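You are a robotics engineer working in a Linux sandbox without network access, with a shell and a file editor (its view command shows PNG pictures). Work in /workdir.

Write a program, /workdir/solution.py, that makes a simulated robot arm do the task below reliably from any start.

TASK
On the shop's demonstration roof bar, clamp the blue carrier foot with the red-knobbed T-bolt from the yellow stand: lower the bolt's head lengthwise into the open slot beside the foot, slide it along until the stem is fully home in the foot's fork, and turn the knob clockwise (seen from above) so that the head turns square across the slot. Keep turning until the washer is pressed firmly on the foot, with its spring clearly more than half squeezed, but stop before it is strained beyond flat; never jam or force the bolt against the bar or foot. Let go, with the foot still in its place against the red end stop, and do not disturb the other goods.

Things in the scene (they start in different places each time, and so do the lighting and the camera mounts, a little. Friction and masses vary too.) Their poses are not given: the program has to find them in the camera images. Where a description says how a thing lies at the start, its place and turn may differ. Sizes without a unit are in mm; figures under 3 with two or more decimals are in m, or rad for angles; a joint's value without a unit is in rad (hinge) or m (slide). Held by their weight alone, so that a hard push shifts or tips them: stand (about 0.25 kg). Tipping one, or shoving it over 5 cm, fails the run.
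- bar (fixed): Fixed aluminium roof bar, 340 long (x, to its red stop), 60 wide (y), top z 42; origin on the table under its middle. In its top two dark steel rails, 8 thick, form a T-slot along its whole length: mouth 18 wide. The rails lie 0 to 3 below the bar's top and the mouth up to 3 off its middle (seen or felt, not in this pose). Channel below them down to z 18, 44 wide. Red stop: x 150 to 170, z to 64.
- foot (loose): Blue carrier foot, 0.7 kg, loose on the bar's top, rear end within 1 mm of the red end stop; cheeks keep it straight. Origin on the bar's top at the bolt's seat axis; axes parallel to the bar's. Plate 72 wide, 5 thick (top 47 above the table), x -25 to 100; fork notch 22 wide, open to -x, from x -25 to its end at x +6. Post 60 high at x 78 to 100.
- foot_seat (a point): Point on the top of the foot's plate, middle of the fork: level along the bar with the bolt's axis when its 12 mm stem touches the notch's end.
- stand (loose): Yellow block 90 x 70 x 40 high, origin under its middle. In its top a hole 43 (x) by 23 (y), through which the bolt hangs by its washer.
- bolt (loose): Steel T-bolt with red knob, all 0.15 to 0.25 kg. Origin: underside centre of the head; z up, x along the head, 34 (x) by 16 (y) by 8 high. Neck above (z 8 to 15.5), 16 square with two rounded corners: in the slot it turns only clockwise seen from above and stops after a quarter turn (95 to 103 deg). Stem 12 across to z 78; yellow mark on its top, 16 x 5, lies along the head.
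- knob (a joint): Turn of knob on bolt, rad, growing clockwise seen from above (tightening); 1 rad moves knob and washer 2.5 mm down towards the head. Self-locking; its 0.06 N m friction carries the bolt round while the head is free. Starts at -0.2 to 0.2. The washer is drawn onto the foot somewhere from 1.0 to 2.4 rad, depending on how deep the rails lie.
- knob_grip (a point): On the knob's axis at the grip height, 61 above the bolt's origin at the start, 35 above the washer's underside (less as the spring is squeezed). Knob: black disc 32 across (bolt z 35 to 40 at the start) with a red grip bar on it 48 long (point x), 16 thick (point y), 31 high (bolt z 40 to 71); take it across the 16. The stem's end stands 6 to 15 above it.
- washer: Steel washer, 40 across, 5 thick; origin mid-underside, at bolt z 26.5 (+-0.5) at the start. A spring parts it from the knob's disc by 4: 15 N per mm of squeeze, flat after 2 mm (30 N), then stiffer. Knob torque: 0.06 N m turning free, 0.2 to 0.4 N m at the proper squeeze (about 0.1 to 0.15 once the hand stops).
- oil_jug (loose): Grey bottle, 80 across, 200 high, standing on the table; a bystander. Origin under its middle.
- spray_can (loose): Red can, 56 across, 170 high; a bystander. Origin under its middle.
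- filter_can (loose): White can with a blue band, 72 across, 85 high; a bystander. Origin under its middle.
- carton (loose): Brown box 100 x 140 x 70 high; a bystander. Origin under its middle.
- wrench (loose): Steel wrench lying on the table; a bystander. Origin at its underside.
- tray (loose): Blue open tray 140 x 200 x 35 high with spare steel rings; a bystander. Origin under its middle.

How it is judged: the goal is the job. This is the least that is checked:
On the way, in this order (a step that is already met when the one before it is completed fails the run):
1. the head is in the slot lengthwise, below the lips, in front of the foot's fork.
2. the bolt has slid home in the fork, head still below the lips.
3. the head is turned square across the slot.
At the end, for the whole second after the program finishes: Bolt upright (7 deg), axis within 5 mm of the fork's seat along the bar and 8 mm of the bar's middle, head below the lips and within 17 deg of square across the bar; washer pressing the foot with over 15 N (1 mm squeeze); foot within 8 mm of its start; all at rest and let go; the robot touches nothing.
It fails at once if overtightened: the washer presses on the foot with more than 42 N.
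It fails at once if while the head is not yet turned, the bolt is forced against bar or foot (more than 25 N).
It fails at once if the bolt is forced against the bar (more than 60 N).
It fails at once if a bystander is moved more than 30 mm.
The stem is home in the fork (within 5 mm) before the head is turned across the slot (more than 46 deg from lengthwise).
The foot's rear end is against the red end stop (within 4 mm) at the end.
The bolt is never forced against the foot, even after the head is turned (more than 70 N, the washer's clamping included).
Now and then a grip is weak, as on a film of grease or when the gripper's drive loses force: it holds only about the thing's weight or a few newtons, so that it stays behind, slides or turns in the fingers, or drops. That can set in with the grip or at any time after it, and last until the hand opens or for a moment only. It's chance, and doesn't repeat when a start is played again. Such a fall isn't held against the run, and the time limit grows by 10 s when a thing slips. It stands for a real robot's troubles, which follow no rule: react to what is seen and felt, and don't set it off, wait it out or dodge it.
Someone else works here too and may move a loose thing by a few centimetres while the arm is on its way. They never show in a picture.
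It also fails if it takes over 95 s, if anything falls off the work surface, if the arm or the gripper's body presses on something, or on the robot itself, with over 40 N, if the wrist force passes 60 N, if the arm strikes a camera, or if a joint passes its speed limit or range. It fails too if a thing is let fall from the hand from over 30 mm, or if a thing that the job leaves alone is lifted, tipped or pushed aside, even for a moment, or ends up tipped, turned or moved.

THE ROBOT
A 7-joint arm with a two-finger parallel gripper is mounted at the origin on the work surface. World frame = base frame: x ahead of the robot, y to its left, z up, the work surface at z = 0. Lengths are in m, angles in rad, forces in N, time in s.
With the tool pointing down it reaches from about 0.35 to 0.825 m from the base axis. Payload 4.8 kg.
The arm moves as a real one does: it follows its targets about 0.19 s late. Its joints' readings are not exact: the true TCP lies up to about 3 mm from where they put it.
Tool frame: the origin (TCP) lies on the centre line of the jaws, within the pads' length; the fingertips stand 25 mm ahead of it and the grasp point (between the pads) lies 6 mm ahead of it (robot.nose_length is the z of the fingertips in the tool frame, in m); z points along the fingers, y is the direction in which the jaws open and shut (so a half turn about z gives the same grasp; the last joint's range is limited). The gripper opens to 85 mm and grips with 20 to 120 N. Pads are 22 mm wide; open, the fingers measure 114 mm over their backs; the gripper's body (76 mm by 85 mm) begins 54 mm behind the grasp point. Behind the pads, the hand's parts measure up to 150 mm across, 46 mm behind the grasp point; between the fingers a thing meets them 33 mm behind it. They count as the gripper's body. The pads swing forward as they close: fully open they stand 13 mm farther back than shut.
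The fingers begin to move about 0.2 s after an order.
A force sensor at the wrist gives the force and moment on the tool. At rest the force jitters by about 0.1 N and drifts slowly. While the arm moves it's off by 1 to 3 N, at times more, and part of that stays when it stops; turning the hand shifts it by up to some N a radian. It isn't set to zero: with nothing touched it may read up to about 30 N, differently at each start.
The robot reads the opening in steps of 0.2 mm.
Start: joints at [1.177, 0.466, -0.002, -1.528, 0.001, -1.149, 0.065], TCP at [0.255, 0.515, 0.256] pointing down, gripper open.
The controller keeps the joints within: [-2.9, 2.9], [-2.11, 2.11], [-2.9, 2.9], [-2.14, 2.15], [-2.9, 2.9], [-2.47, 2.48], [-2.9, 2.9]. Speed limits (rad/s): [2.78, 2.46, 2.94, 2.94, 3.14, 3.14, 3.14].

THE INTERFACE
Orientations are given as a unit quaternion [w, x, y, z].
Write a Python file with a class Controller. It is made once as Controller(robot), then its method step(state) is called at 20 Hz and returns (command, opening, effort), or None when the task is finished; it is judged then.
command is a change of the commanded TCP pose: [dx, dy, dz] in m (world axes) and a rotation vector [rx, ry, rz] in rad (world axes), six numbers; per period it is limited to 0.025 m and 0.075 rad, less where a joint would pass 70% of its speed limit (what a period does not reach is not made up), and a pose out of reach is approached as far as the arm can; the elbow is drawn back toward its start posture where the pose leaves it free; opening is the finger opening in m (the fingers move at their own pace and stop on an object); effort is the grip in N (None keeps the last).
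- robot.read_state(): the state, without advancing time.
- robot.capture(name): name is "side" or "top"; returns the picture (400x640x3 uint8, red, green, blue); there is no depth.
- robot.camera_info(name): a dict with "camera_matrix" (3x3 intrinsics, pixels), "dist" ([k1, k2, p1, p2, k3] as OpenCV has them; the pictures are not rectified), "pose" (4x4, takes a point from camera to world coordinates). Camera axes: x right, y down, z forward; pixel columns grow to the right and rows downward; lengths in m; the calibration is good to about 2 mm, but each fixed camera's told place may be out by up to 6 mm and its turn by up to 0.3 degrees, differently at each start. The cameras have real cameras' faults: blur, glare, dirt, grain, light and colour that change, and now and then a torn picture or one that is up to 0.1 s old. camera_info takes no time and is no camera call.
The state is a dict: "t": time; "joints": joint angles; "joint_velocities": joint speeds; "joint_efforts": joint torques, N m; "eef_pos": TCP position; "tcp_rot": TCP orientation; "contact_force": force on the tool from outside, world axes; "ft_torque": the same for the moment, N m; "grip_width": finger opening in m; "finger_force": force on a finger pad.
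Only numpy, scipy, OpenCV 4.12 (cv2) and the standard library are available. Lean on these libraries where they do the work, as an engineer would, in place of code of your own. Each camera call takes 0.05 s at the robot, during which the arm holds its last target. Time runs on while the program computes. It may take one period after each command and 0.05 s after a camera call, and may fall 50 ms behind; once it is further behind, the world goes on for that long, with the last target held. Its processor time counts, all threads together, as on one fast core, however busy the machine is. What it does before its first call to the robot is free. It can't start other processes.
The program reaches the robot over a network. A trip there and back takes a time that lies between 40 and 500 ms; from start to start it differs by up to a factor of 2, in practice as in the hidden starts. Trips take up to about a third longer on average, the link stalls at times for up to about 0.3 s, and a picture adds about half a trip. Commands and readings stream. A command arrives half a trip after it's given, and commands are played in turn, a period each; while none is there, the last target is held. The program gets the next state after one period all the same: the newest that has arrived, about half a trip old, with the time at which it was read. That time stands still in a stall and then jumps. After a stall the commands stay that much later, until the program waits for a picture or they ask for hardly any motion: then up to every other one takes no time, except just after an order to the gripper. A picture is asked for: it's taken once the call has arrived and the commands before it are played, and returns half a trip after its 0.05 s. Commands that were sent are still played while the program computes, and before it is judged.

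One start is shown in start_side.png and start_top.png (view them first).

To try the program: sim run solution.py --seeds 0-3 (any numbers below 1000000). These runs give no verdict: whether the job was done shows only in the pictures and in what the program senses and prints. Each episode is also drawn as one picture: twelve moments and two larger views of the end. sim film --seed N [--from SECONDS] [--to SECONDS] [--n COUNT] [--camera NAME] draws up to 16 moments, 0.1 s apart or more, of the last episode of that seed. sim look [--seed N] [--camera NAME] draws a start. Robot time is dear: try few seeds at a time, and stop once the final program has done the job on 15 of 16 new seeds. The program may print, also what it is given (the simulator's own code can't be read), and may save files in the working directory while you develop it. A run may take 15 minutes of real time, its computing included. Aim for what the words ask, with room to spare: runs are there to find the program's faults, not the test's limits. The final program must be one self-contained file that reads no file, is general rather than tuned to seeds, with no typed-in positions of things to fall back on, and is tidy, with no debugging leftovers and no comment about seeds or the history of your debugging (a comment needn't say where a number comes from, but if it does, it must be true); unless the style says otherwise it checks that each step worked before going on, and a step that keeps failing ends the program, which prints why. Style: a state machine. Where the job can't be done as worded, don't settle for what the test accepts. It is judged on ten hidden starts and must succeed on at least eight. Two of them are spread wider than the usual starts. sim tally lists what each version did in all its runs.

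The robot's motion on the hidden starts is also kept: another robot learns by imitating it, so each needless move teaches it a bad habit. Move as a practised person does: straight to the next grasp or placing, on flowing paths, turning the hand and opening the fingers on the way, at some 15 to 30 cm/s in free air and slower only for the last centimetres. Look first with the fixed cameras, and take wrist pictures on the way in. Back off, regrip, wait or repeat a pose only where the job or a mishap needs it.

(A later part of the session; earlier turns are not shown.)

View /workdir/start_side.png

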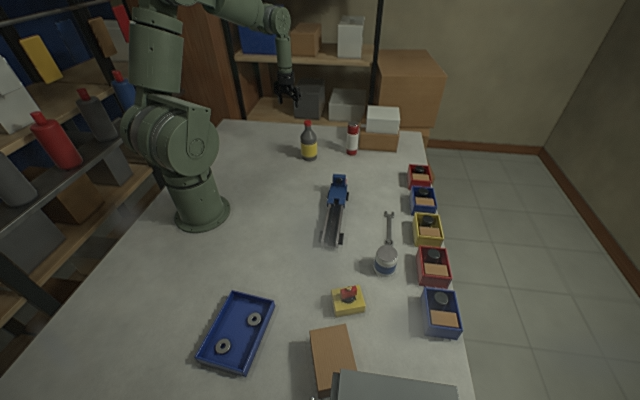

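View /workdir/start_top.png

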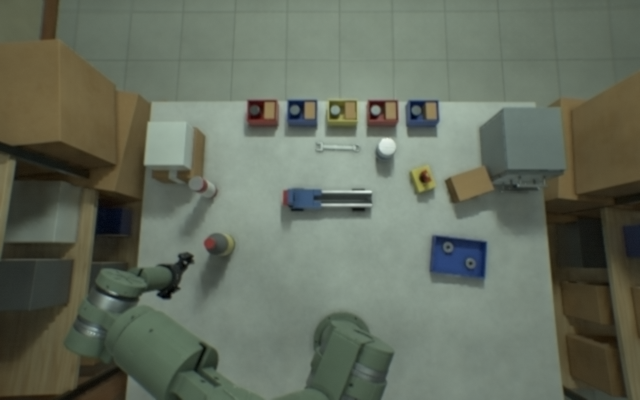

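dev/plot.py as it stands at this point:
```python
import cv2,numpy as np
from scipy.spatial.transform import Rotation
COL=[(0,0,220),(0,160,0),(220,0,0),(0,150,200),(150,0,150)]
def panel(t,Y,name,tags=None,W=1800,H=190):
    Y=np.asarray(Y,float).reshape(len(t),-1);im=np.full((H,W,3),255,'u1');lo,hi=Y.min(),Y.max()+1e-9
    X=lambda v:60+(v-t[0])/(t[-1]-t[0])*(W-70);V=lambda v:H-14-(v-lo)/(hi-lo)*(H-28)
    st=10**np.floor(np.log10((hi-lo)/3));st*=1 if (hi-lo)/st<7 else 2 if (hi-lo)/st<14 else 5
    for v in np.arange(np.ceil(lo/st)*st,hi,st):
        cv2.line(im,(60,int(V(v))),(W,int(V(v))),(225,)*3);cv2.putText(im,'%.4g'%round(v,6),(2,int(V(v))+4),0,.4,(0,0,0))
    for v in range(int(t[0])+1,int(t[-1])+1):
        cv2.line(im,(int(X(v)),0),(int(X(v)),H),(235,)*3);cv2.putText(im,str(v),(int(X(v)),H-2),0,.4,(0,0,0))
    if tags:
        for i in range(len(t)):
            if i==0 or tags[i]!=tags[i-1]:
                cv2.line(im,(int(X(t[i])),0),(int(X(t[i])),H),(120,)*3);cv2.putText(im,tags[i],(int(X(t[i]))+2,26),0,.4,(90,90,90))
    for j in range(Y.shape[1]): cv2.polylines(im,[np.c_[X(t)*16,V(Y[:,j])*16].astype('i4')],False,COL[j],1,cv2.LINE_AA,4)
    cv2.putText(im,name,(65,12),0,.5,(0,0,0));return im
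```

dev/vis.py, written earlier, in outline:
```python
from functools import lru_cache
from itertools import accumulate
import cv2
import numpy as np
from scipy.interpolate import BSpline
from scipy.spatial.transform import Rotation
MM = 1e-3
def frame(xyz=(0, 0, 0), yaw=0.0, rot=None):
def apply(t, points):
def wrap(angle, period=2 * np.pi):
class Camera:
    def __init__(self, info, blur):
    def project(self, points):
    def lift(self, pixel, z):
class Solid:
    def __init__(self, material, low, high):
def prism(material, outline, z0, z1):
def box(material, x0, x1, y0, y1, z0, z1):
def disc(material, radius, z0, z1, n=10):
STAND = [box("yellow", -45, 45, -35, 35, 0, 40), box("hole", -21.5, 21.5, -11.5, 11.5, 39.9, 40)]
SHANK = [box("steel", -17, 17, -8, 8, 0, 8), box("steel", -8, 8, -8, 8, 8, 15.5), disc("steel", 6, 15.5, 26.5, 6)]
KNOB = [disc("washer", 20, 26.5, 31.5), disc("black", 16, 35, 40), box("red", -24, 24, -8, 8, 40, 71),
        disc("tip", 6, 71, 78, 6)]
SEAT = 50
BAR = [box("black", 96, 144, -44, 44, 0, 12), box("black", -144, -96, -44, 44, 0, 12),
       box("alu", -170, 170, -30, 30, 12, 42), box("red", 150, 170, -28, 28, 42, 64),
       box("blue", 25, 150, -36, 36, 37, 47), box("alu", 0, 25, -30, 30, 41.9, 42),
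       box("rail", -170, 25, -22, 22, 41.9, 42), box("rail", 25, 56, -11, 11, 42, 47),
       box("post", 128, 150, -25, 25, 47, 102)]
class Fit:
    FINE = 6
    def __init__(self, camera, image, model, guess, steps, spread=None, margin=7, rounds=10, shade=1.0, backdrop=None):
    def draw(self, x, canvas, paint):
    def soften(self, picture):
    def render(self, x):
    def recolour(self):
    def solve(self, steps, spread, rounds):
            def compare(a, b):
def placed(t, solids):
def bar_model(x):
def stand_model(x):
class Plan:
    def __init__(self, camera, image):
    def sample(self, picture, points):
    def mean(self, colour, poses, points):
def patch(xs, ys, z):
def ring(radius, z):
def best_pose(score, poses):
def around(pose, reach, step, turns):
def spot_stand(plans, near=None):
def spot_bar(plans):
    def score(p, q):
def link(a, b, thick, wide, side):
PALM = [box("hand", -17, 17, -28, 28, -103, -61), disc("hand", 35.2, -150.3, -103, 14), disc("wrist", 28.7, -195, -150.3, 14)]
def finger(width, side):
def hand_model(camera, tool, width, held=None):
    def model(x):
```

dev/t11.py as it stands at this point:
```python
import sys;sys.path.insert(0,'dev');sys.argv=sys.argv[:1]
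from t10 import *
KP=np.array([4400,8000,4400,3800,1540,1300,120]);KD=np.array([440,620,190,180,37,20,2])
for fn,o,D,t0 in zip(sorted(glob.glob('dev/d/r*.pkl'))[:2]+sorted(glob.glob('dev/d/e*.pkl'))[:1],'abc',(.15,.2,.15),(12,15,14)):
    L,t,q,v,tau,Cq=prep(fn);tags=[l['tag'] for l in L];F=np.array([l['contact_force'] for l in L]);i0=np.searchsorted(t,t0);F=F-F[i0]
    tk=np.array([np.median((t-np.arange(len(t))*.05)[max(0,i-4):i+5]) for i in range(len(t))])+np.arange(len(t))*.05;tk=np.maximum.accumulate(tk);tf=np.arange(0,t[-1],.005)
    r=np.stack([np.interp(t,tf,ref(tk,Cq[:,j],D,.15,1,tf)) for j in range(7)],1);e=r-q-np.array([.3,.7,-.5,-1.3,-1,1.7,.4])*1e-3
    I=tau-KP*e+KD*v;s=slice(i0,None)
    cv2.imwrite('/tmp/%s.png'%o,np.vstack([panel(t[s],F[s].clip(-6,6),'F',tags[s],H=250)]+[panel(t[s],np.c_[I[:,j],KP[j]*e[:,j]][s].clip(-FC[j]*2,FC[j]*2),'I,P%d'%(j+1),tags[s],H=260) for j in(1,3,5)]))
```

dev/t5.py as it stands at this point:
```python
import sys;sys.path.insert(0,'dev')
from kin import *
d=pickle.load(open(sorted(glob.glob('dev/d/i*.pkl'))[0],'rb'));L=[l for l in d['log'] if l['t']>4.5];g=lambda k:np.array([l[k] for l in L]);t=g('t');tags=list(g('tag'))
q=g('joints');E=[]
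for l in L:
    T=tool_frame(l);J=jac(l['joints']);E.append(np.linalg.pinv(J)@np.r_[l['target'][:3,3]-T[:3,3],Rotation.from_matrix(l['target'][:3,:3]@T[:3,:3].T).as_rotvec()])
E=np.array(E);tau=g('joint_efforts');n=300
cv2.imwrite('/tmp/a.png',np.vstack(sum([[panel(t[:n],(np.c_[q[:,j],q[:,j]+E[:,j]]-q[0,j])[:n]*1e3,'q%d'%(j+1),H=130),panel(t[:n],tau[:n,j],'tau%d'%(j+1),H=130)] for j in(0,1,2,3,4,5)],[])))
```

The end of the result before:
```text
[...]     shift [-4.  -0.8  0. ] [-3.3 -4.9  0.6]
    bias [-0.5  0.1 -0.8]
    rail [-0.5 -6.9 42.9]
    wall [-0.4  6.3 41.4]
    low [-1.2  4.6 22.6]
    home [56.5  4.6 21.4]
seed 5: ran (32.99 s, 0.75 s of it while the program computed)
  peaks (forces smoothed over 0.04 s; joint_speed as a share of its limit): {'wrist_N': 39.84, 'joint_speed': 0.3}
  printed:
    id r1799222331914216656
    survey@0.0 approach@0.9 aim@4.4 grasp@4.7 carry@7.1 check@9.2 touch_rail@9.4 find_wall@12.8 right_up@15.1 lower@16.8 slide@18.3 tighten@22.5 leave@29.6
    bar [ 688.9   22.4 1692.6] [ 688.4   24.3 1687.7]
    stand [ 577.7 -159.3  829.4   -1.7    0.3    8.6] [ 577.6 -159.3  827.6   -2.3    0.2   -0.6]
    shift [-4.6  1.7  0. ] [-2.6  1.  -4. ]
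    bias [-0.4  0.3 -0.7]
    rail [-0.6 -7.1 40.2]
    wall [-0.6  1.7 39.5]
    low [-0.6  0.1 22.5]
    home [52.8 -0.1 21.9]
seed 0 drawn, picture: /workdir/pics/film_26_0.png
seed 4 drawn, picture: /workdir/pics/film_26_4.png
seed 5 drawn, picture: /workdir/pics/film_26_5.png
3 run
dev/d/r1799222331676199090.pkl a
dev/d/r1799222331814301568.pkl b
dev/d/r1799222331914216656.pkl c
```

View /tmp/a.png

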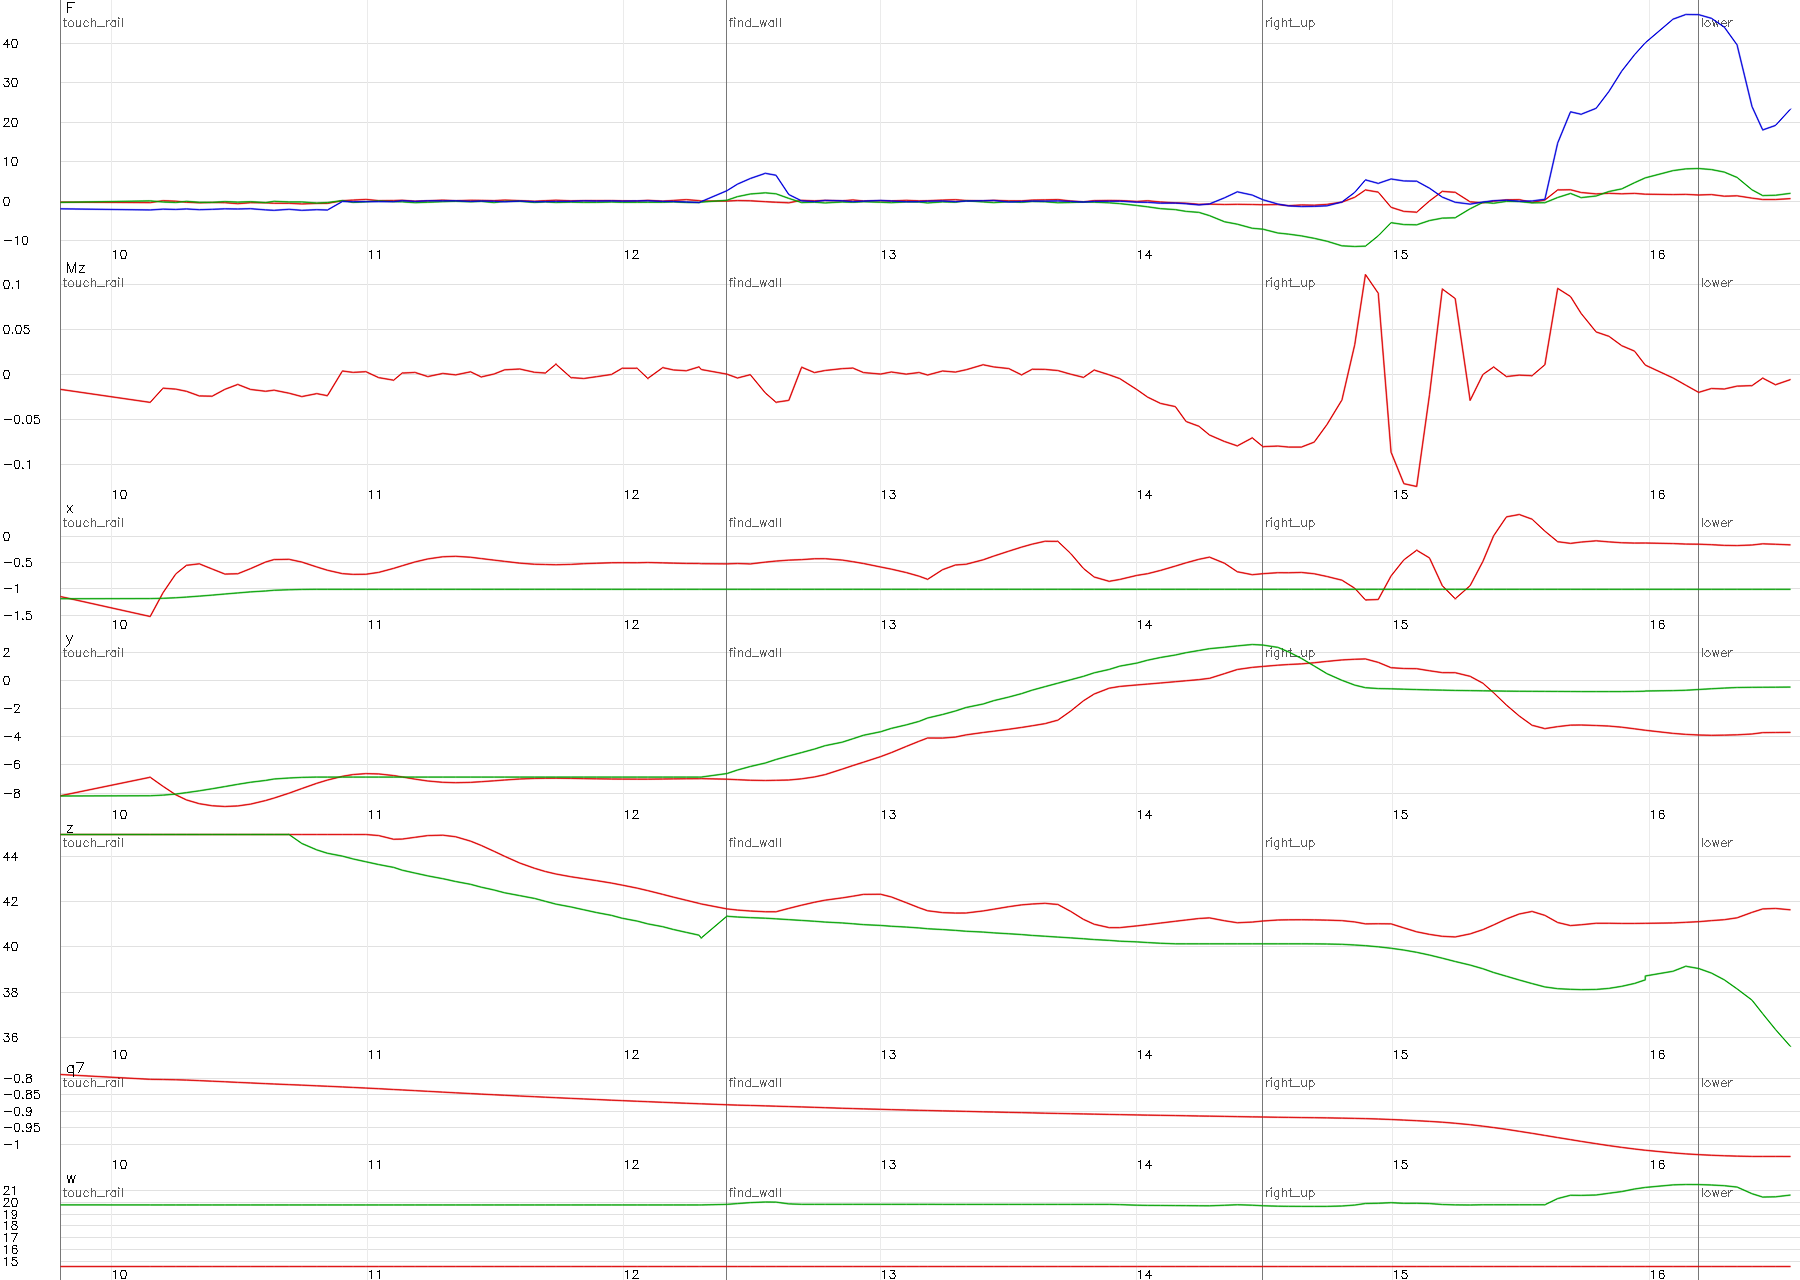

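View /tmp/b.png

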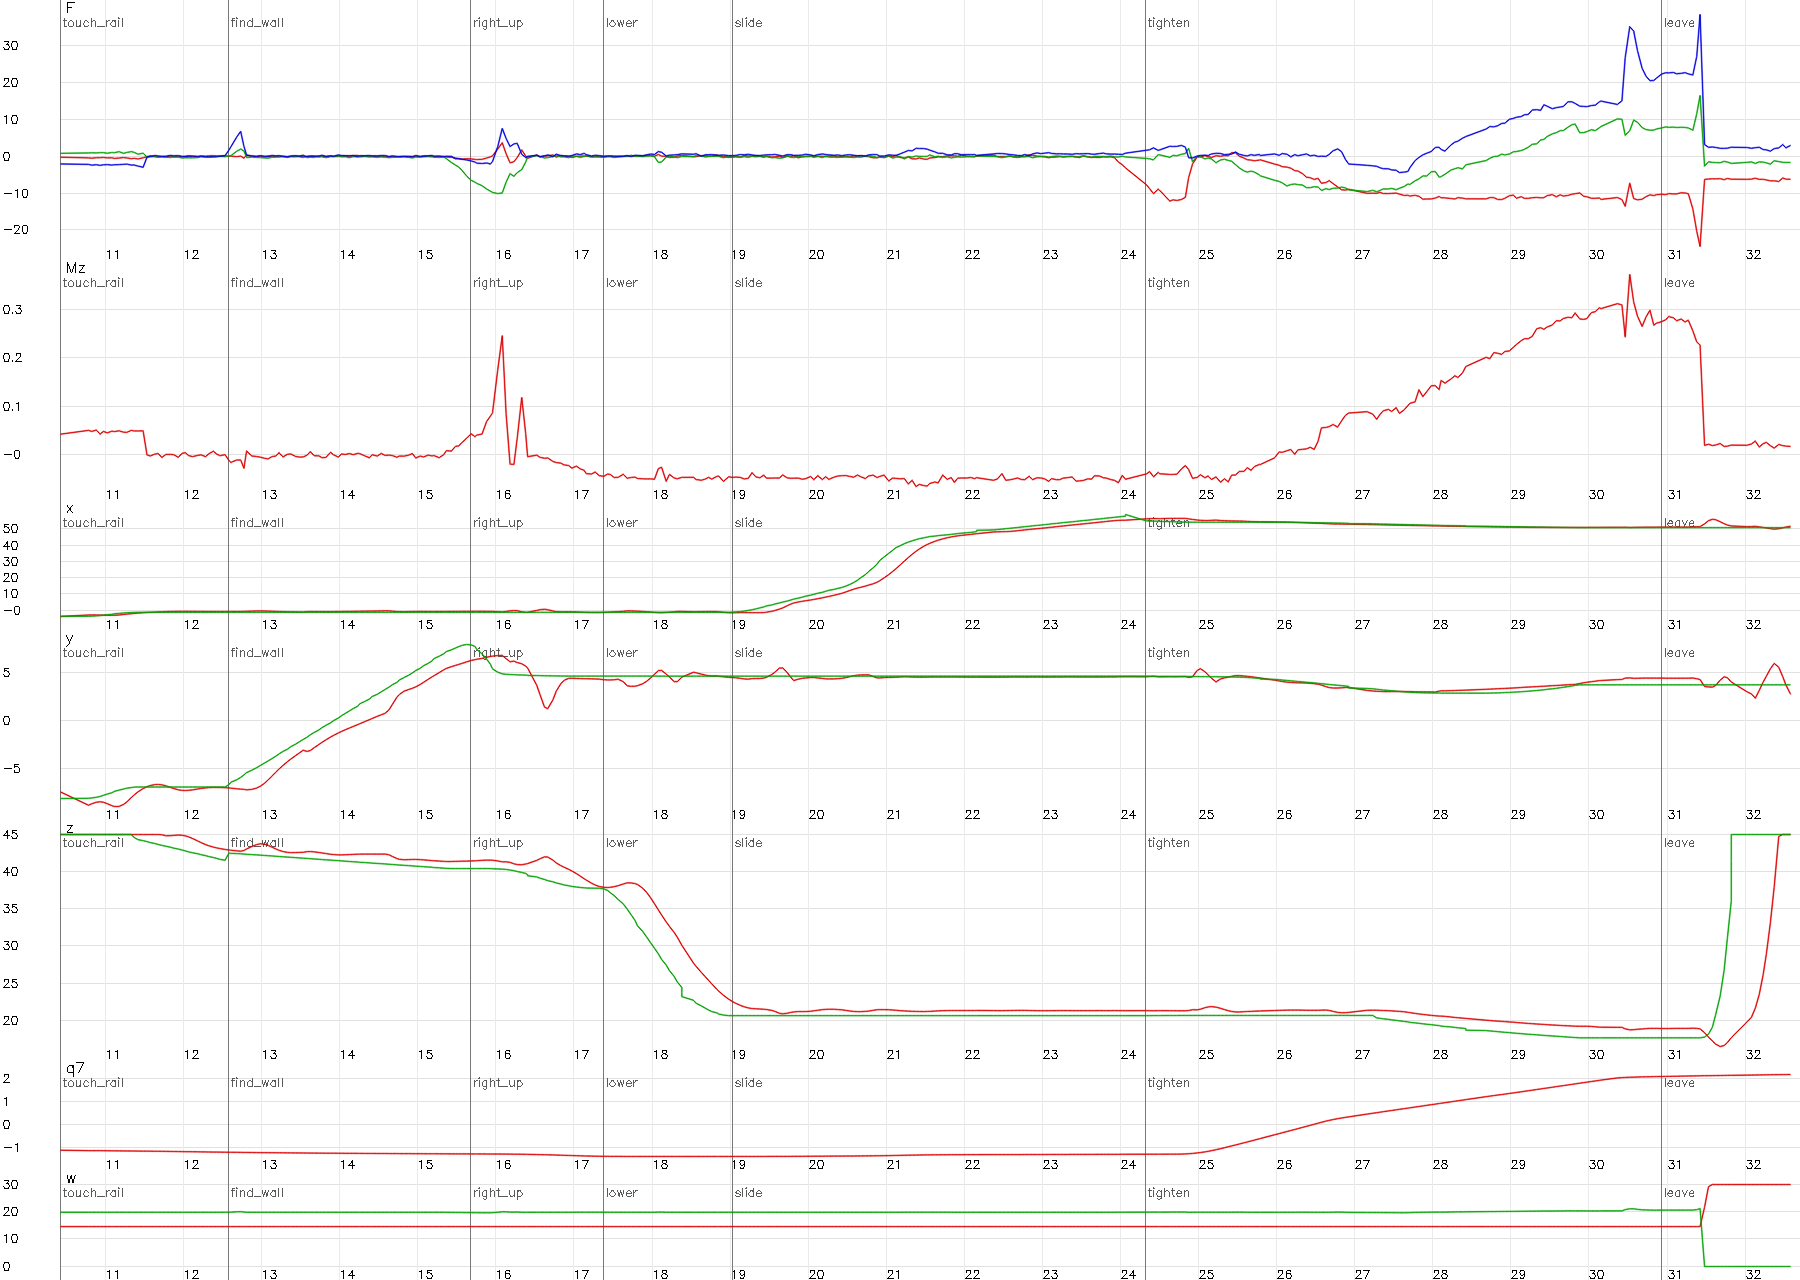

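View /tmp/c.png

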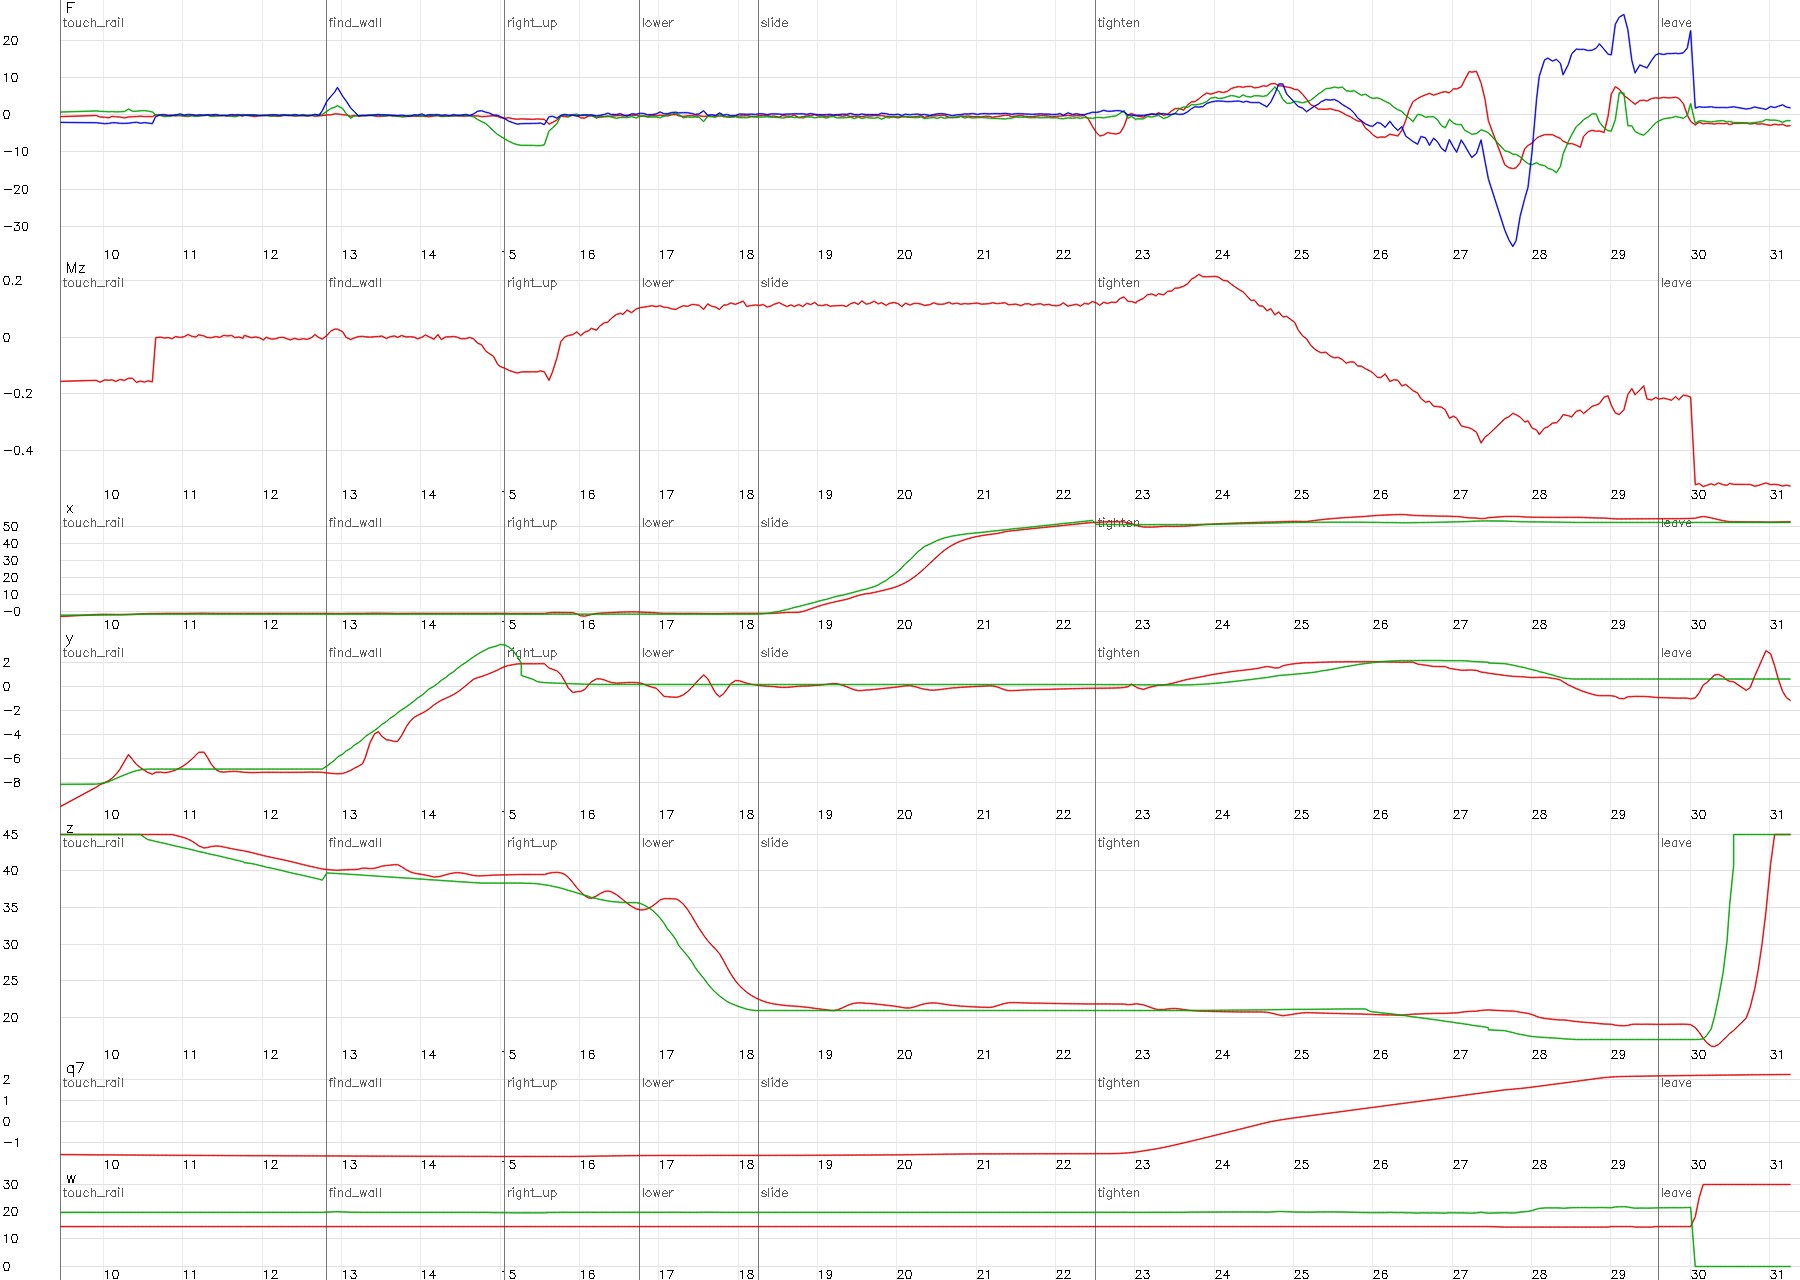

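```bash
cd /workdir; cat > dev/t12.py <<'E'
import sys,pickle,glob;sys.path.insert(0,'dev')
from plot import *
from vis import tool_frame
np.set_printoptions(precision=3,suppress=True,linewidth=190)
fs=sorted(glob.glob('dev/d/r*.pkl'));out=[]
def scat(x,Y,name,W=600,H=300):
    im=np.full((H,W,3),255,'u1');lo,hi=Y.min(),Y.max();
    for j in range(Y.shape[1]):
        for a,b in zip(x,Y[:,j]):cv2.circle(im,(int((a+3.2)/5.6*W),int(H-10-(b-lo)/(hi-lo)*(H-20))),1,COL[j],-1)
    cv2.putText(im,name+' %.2f..%.2f'%(lo,hi),(5,12),0,.5,0);return im
for fn in [fs[-1],fs[-2],fs[-4],fs[-5],fs[-6]]:
    L=pickle.load(open(fn,'rb'))['log'];R=np.array([tool_frame(l)[:3,:3] for l in L]);yaw=np.unwrap(np.arctan2(R[:,1,0],R[:,0,0]));tag=np.array([l['tag'] for l in L])
    F=np.array([l['contact_force'] for l in L]);M=np.array([l['ft_torque'] for l in L]);Ft=np.einsum('ni,nij->nj',F,R);Mt=np.einsum('ni,nij->nj',M,R)
    m=(R[:,2,2]<-.9995)&np.isin(tag,['survey','approach','aim','carry','tighten','slide','leave'])
    m2=np.isin(tag,['survey','approach','aim'])|(np.arange(len(L))>len(L)-8)
    out.append(np.hstack([scat(yaw[m],M[m][:,2:],'Mz'),scat(yaw[m2],M[m2],'Mworld'),scat(yaw[m2],Mt[m2],'Mtool'),scat(yaw[m2],Ft[m2],'Ftool')]))
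cv2.imwrite('/tmp/a.png',np.vstack(out))
E
python3 dev/t12.py
```

View /tmp/a.png

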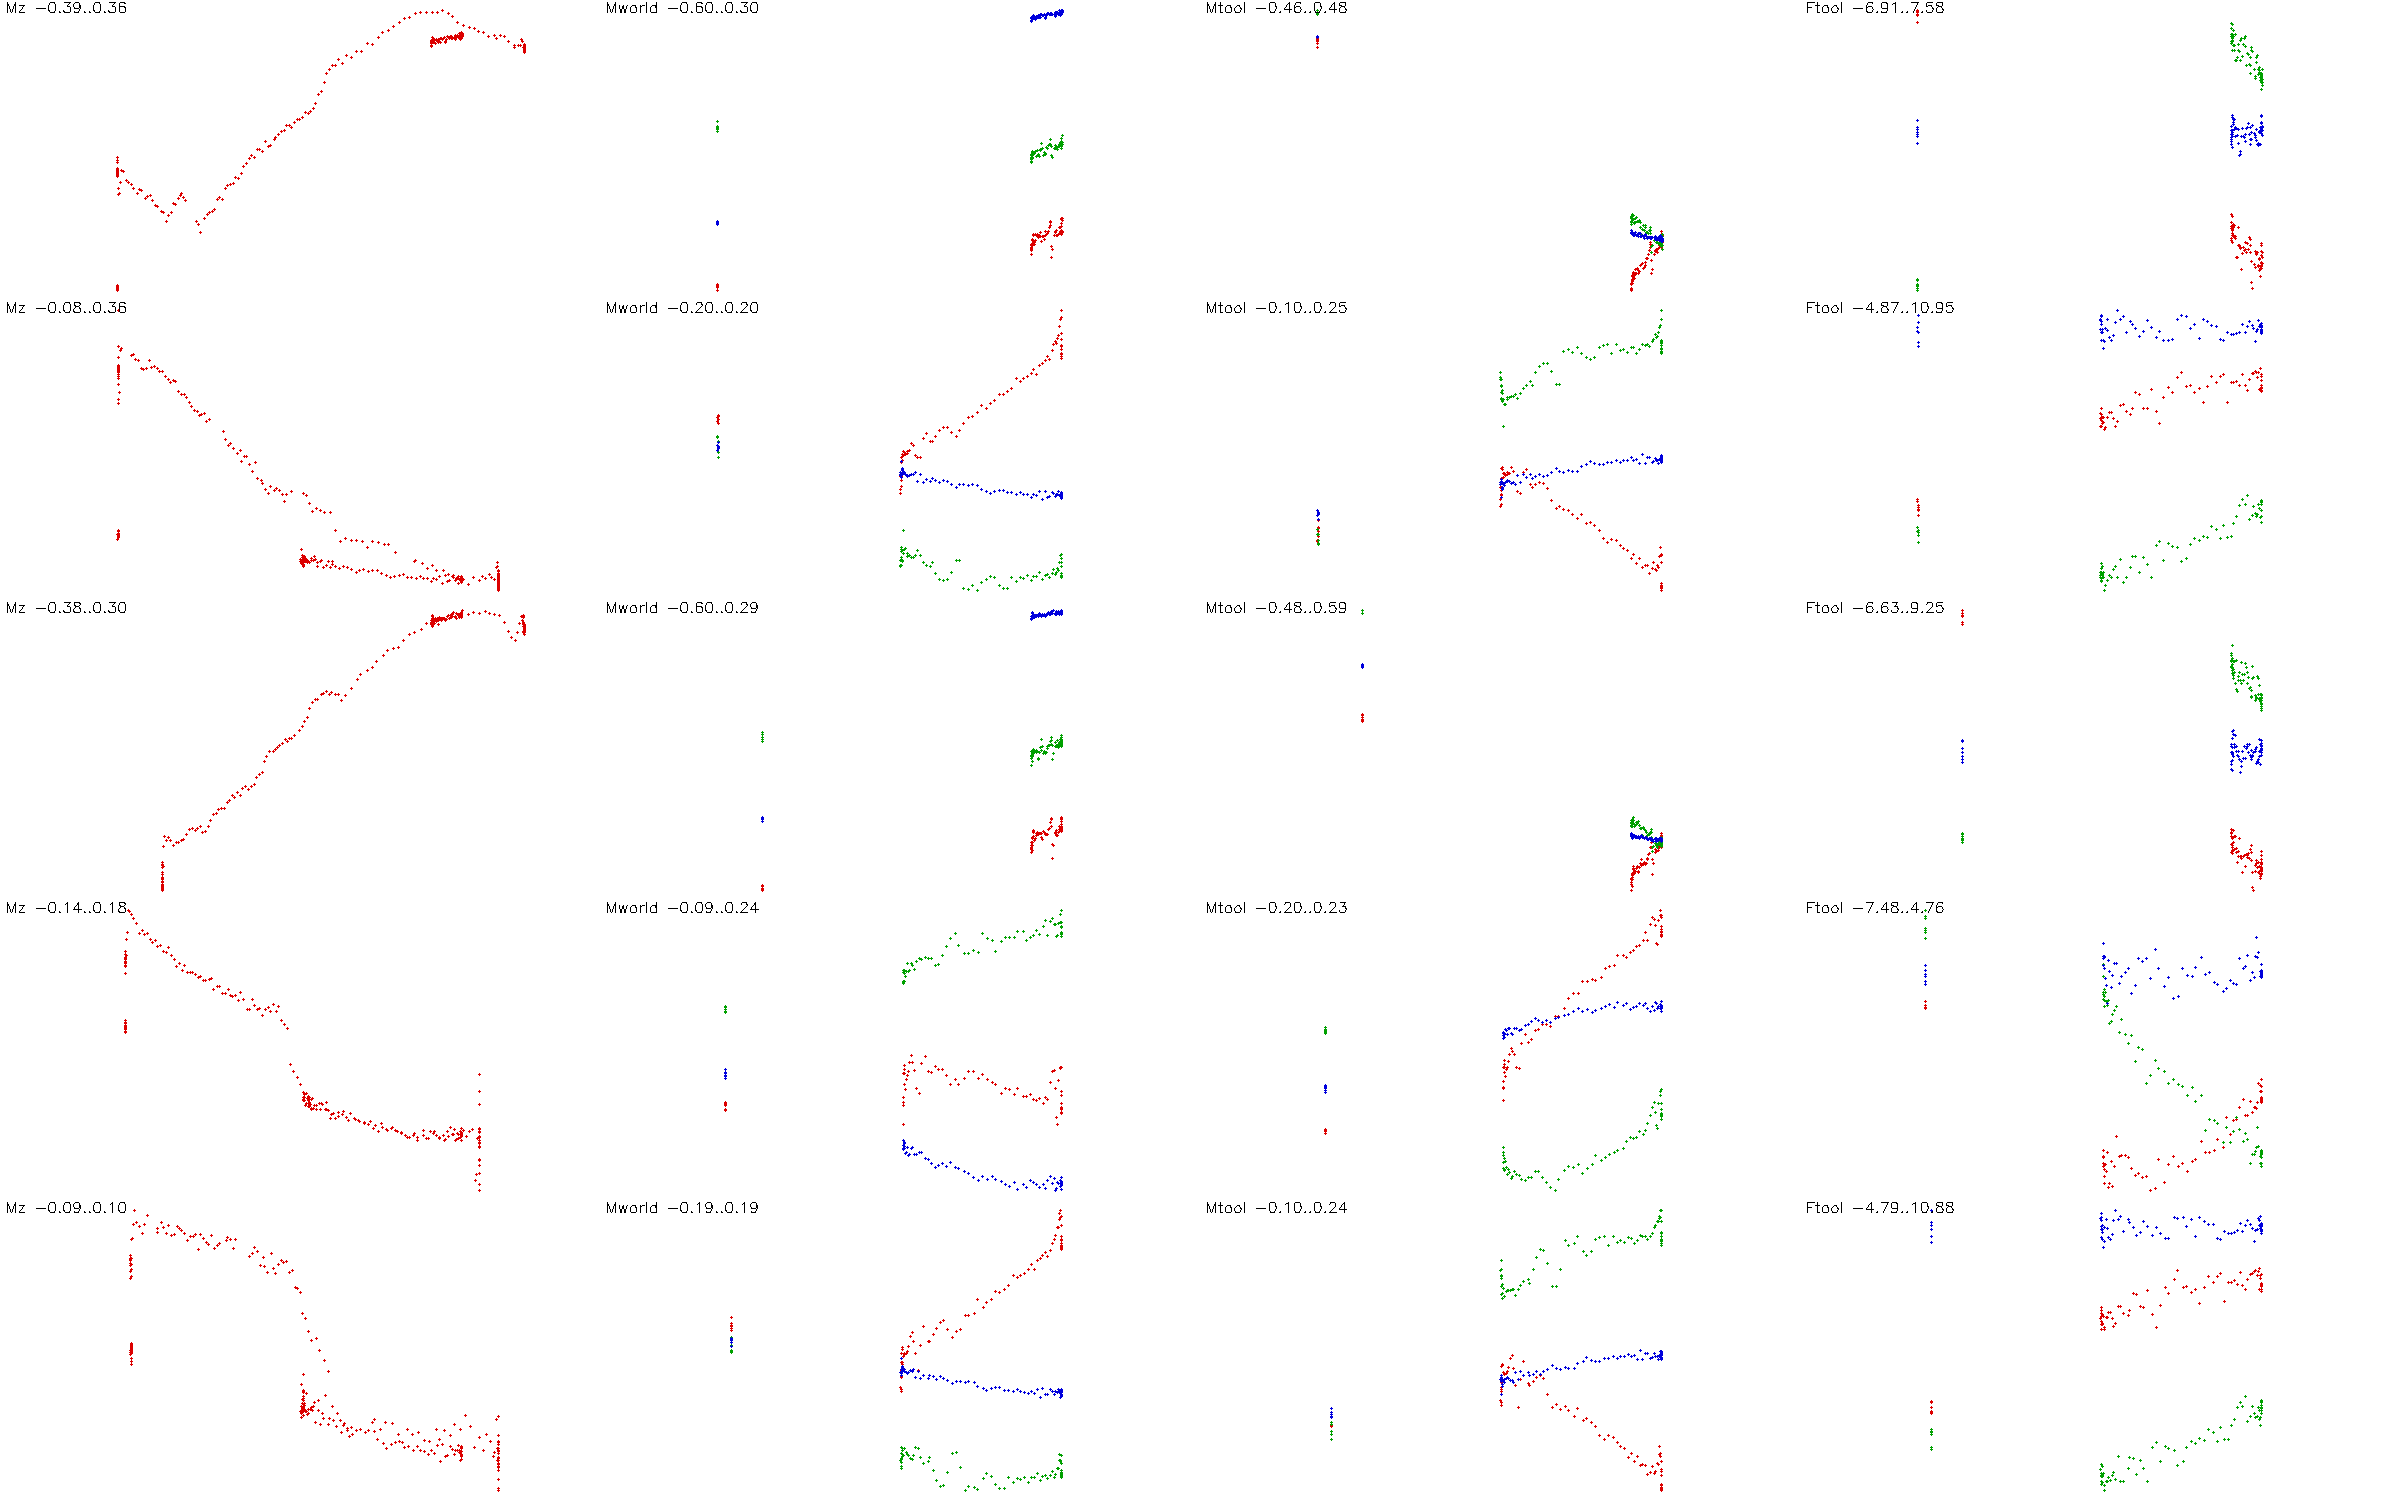

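```bash
cd /workdir; cat > dev/t13.py <<'E'
import sys,pickle,glob;sys.path.insert(0,'dev')
from plot import *
from vis import tool_frame
np.set_printoptions(precision=3,suppress=True,linewidth=190)
fs=sorted(glob.glob('dev/d/r*.pkl'));out=[]
for fn in fs:
    L=pickle.load(open(fn,'rb'))['log'];tag=np.array([l['tag'] for l in L])
    if 'tighten' not in tag: continue
    R=np.array([tool_frame(l)[:3,:3] for l in L]);yaw=np.unwrap(np.arctan2(R[:,1,0],R[:,0,0]));i0=list(tag).index('tighten');th=yaw[i0]-yaw
    F=np.array([l['contact_force'] for l in L]);M=np.array([l['ft_torque'] for l in L]);F-=F[i0-30];M-=M[i0-30];Ft=np.einsum('ni,nij->nj',F,R);Mt=np.einsum('ni,nij->nj',M,R)
    m=(tag=='tighten')&(th>.1)&(th<th.max()-.05);t=th[m];y=-Mt[m,2]
    X=np.c_[t*0+1,np.cos(t),np.sin(t),Ft[m,1]*1e-3,Ft[m,0]*1e-3,np.clip((t-1.62)/.2,0,1)]
    k=((t<1.5)|(t>1.9))&(t<2.7);w=np.linalg.lstsq(X[k],(y+.0025*F[m,2]*(t>1.8))[k],rcond=None)[0];r=y-X[:,:5]@w[:5]
    free=(tag=='leave')&(np.arange(len(L))>len(L)-5);tf=th[free].mean()
    w2=np.linalg.lstsq(np.c_[Ft[m,0],X[:,:3]],Mt[m,1],rcond=None)[0]
    print(fn[-12:],w,np.std((r-w[5]*X[:,5])[k]).round(4),'free pred',(w[:3]@[1,np.cos(tf),np.sin(tf)]).round(3),(-Mt[free,2].mean()).round(3),'lever',w2[0].round(3))
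    out.append(np.hstack([panel(t,np.c_[r,r+.0025*F[m,2]*(t>1.8)],fn[-12:],W=900,H=150),panel(t,Ft[m]*[1,1,-1],'Ftool',W=900,H=150)]))
cv2.imwrite('/tmp/a.png',np.vstack(out))
E
python3 dev/t13.py
```

View /tmp/a.png

```text
35410481.pkl [ 0.078 -0.074  0.004 -0.34  -3.731  0.058] 0.0115 free pred 0.145 0.098 lever 0.195
45514757.pkl [ 0.114  0.016 -0.048  3.399  0.147  0.01 ] 0.006 free pred 0.153 0.079 lever 0.218
16589370.pkl [ 0.033 -0.02   0.028  4.772 -3.447  0.03 ] 0.0067 free pred 0.048 0.049 lever 0.225
17729359.pkl [ 0.121 -0.082 -0.019  2.33   1.054  0.061] 0.0122 free pred 0.197 0.156 lever 0.213
26335568.pkl [ 0.017  0.036 -0.017  5.663  0.09   0.028] 0.0098 free pred -0.013 0.029 lever 0.222
98472793.pkl [-0.014  0.011  0.08   2.185  6.083  0.076] 0.0146 free pred -0.047 0.066 lever 0.204
41546372.pkl [ 0.053 -0.045 -0.023  2.08   0.748  0.042] 0.0139 free pred 0.101 0.107 lever 0.225
27546132.pkl [-0.299  0.298  0.166 -2.607 -2.687  0.068] 0.0088 free pred -0.627 -0.627 lever 0.216
14301568.pkl [  0.194  -0.194  -0.067   7.339 -15.176   0.023] 0.0105 free pred 0.399 0.063 lever 0.226
14216656.pkl [-0.245  0.22   0.231 -1.814  2.477 -0.014] 0.0103 free pred -0.56 -0.644 lever 0.218
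```

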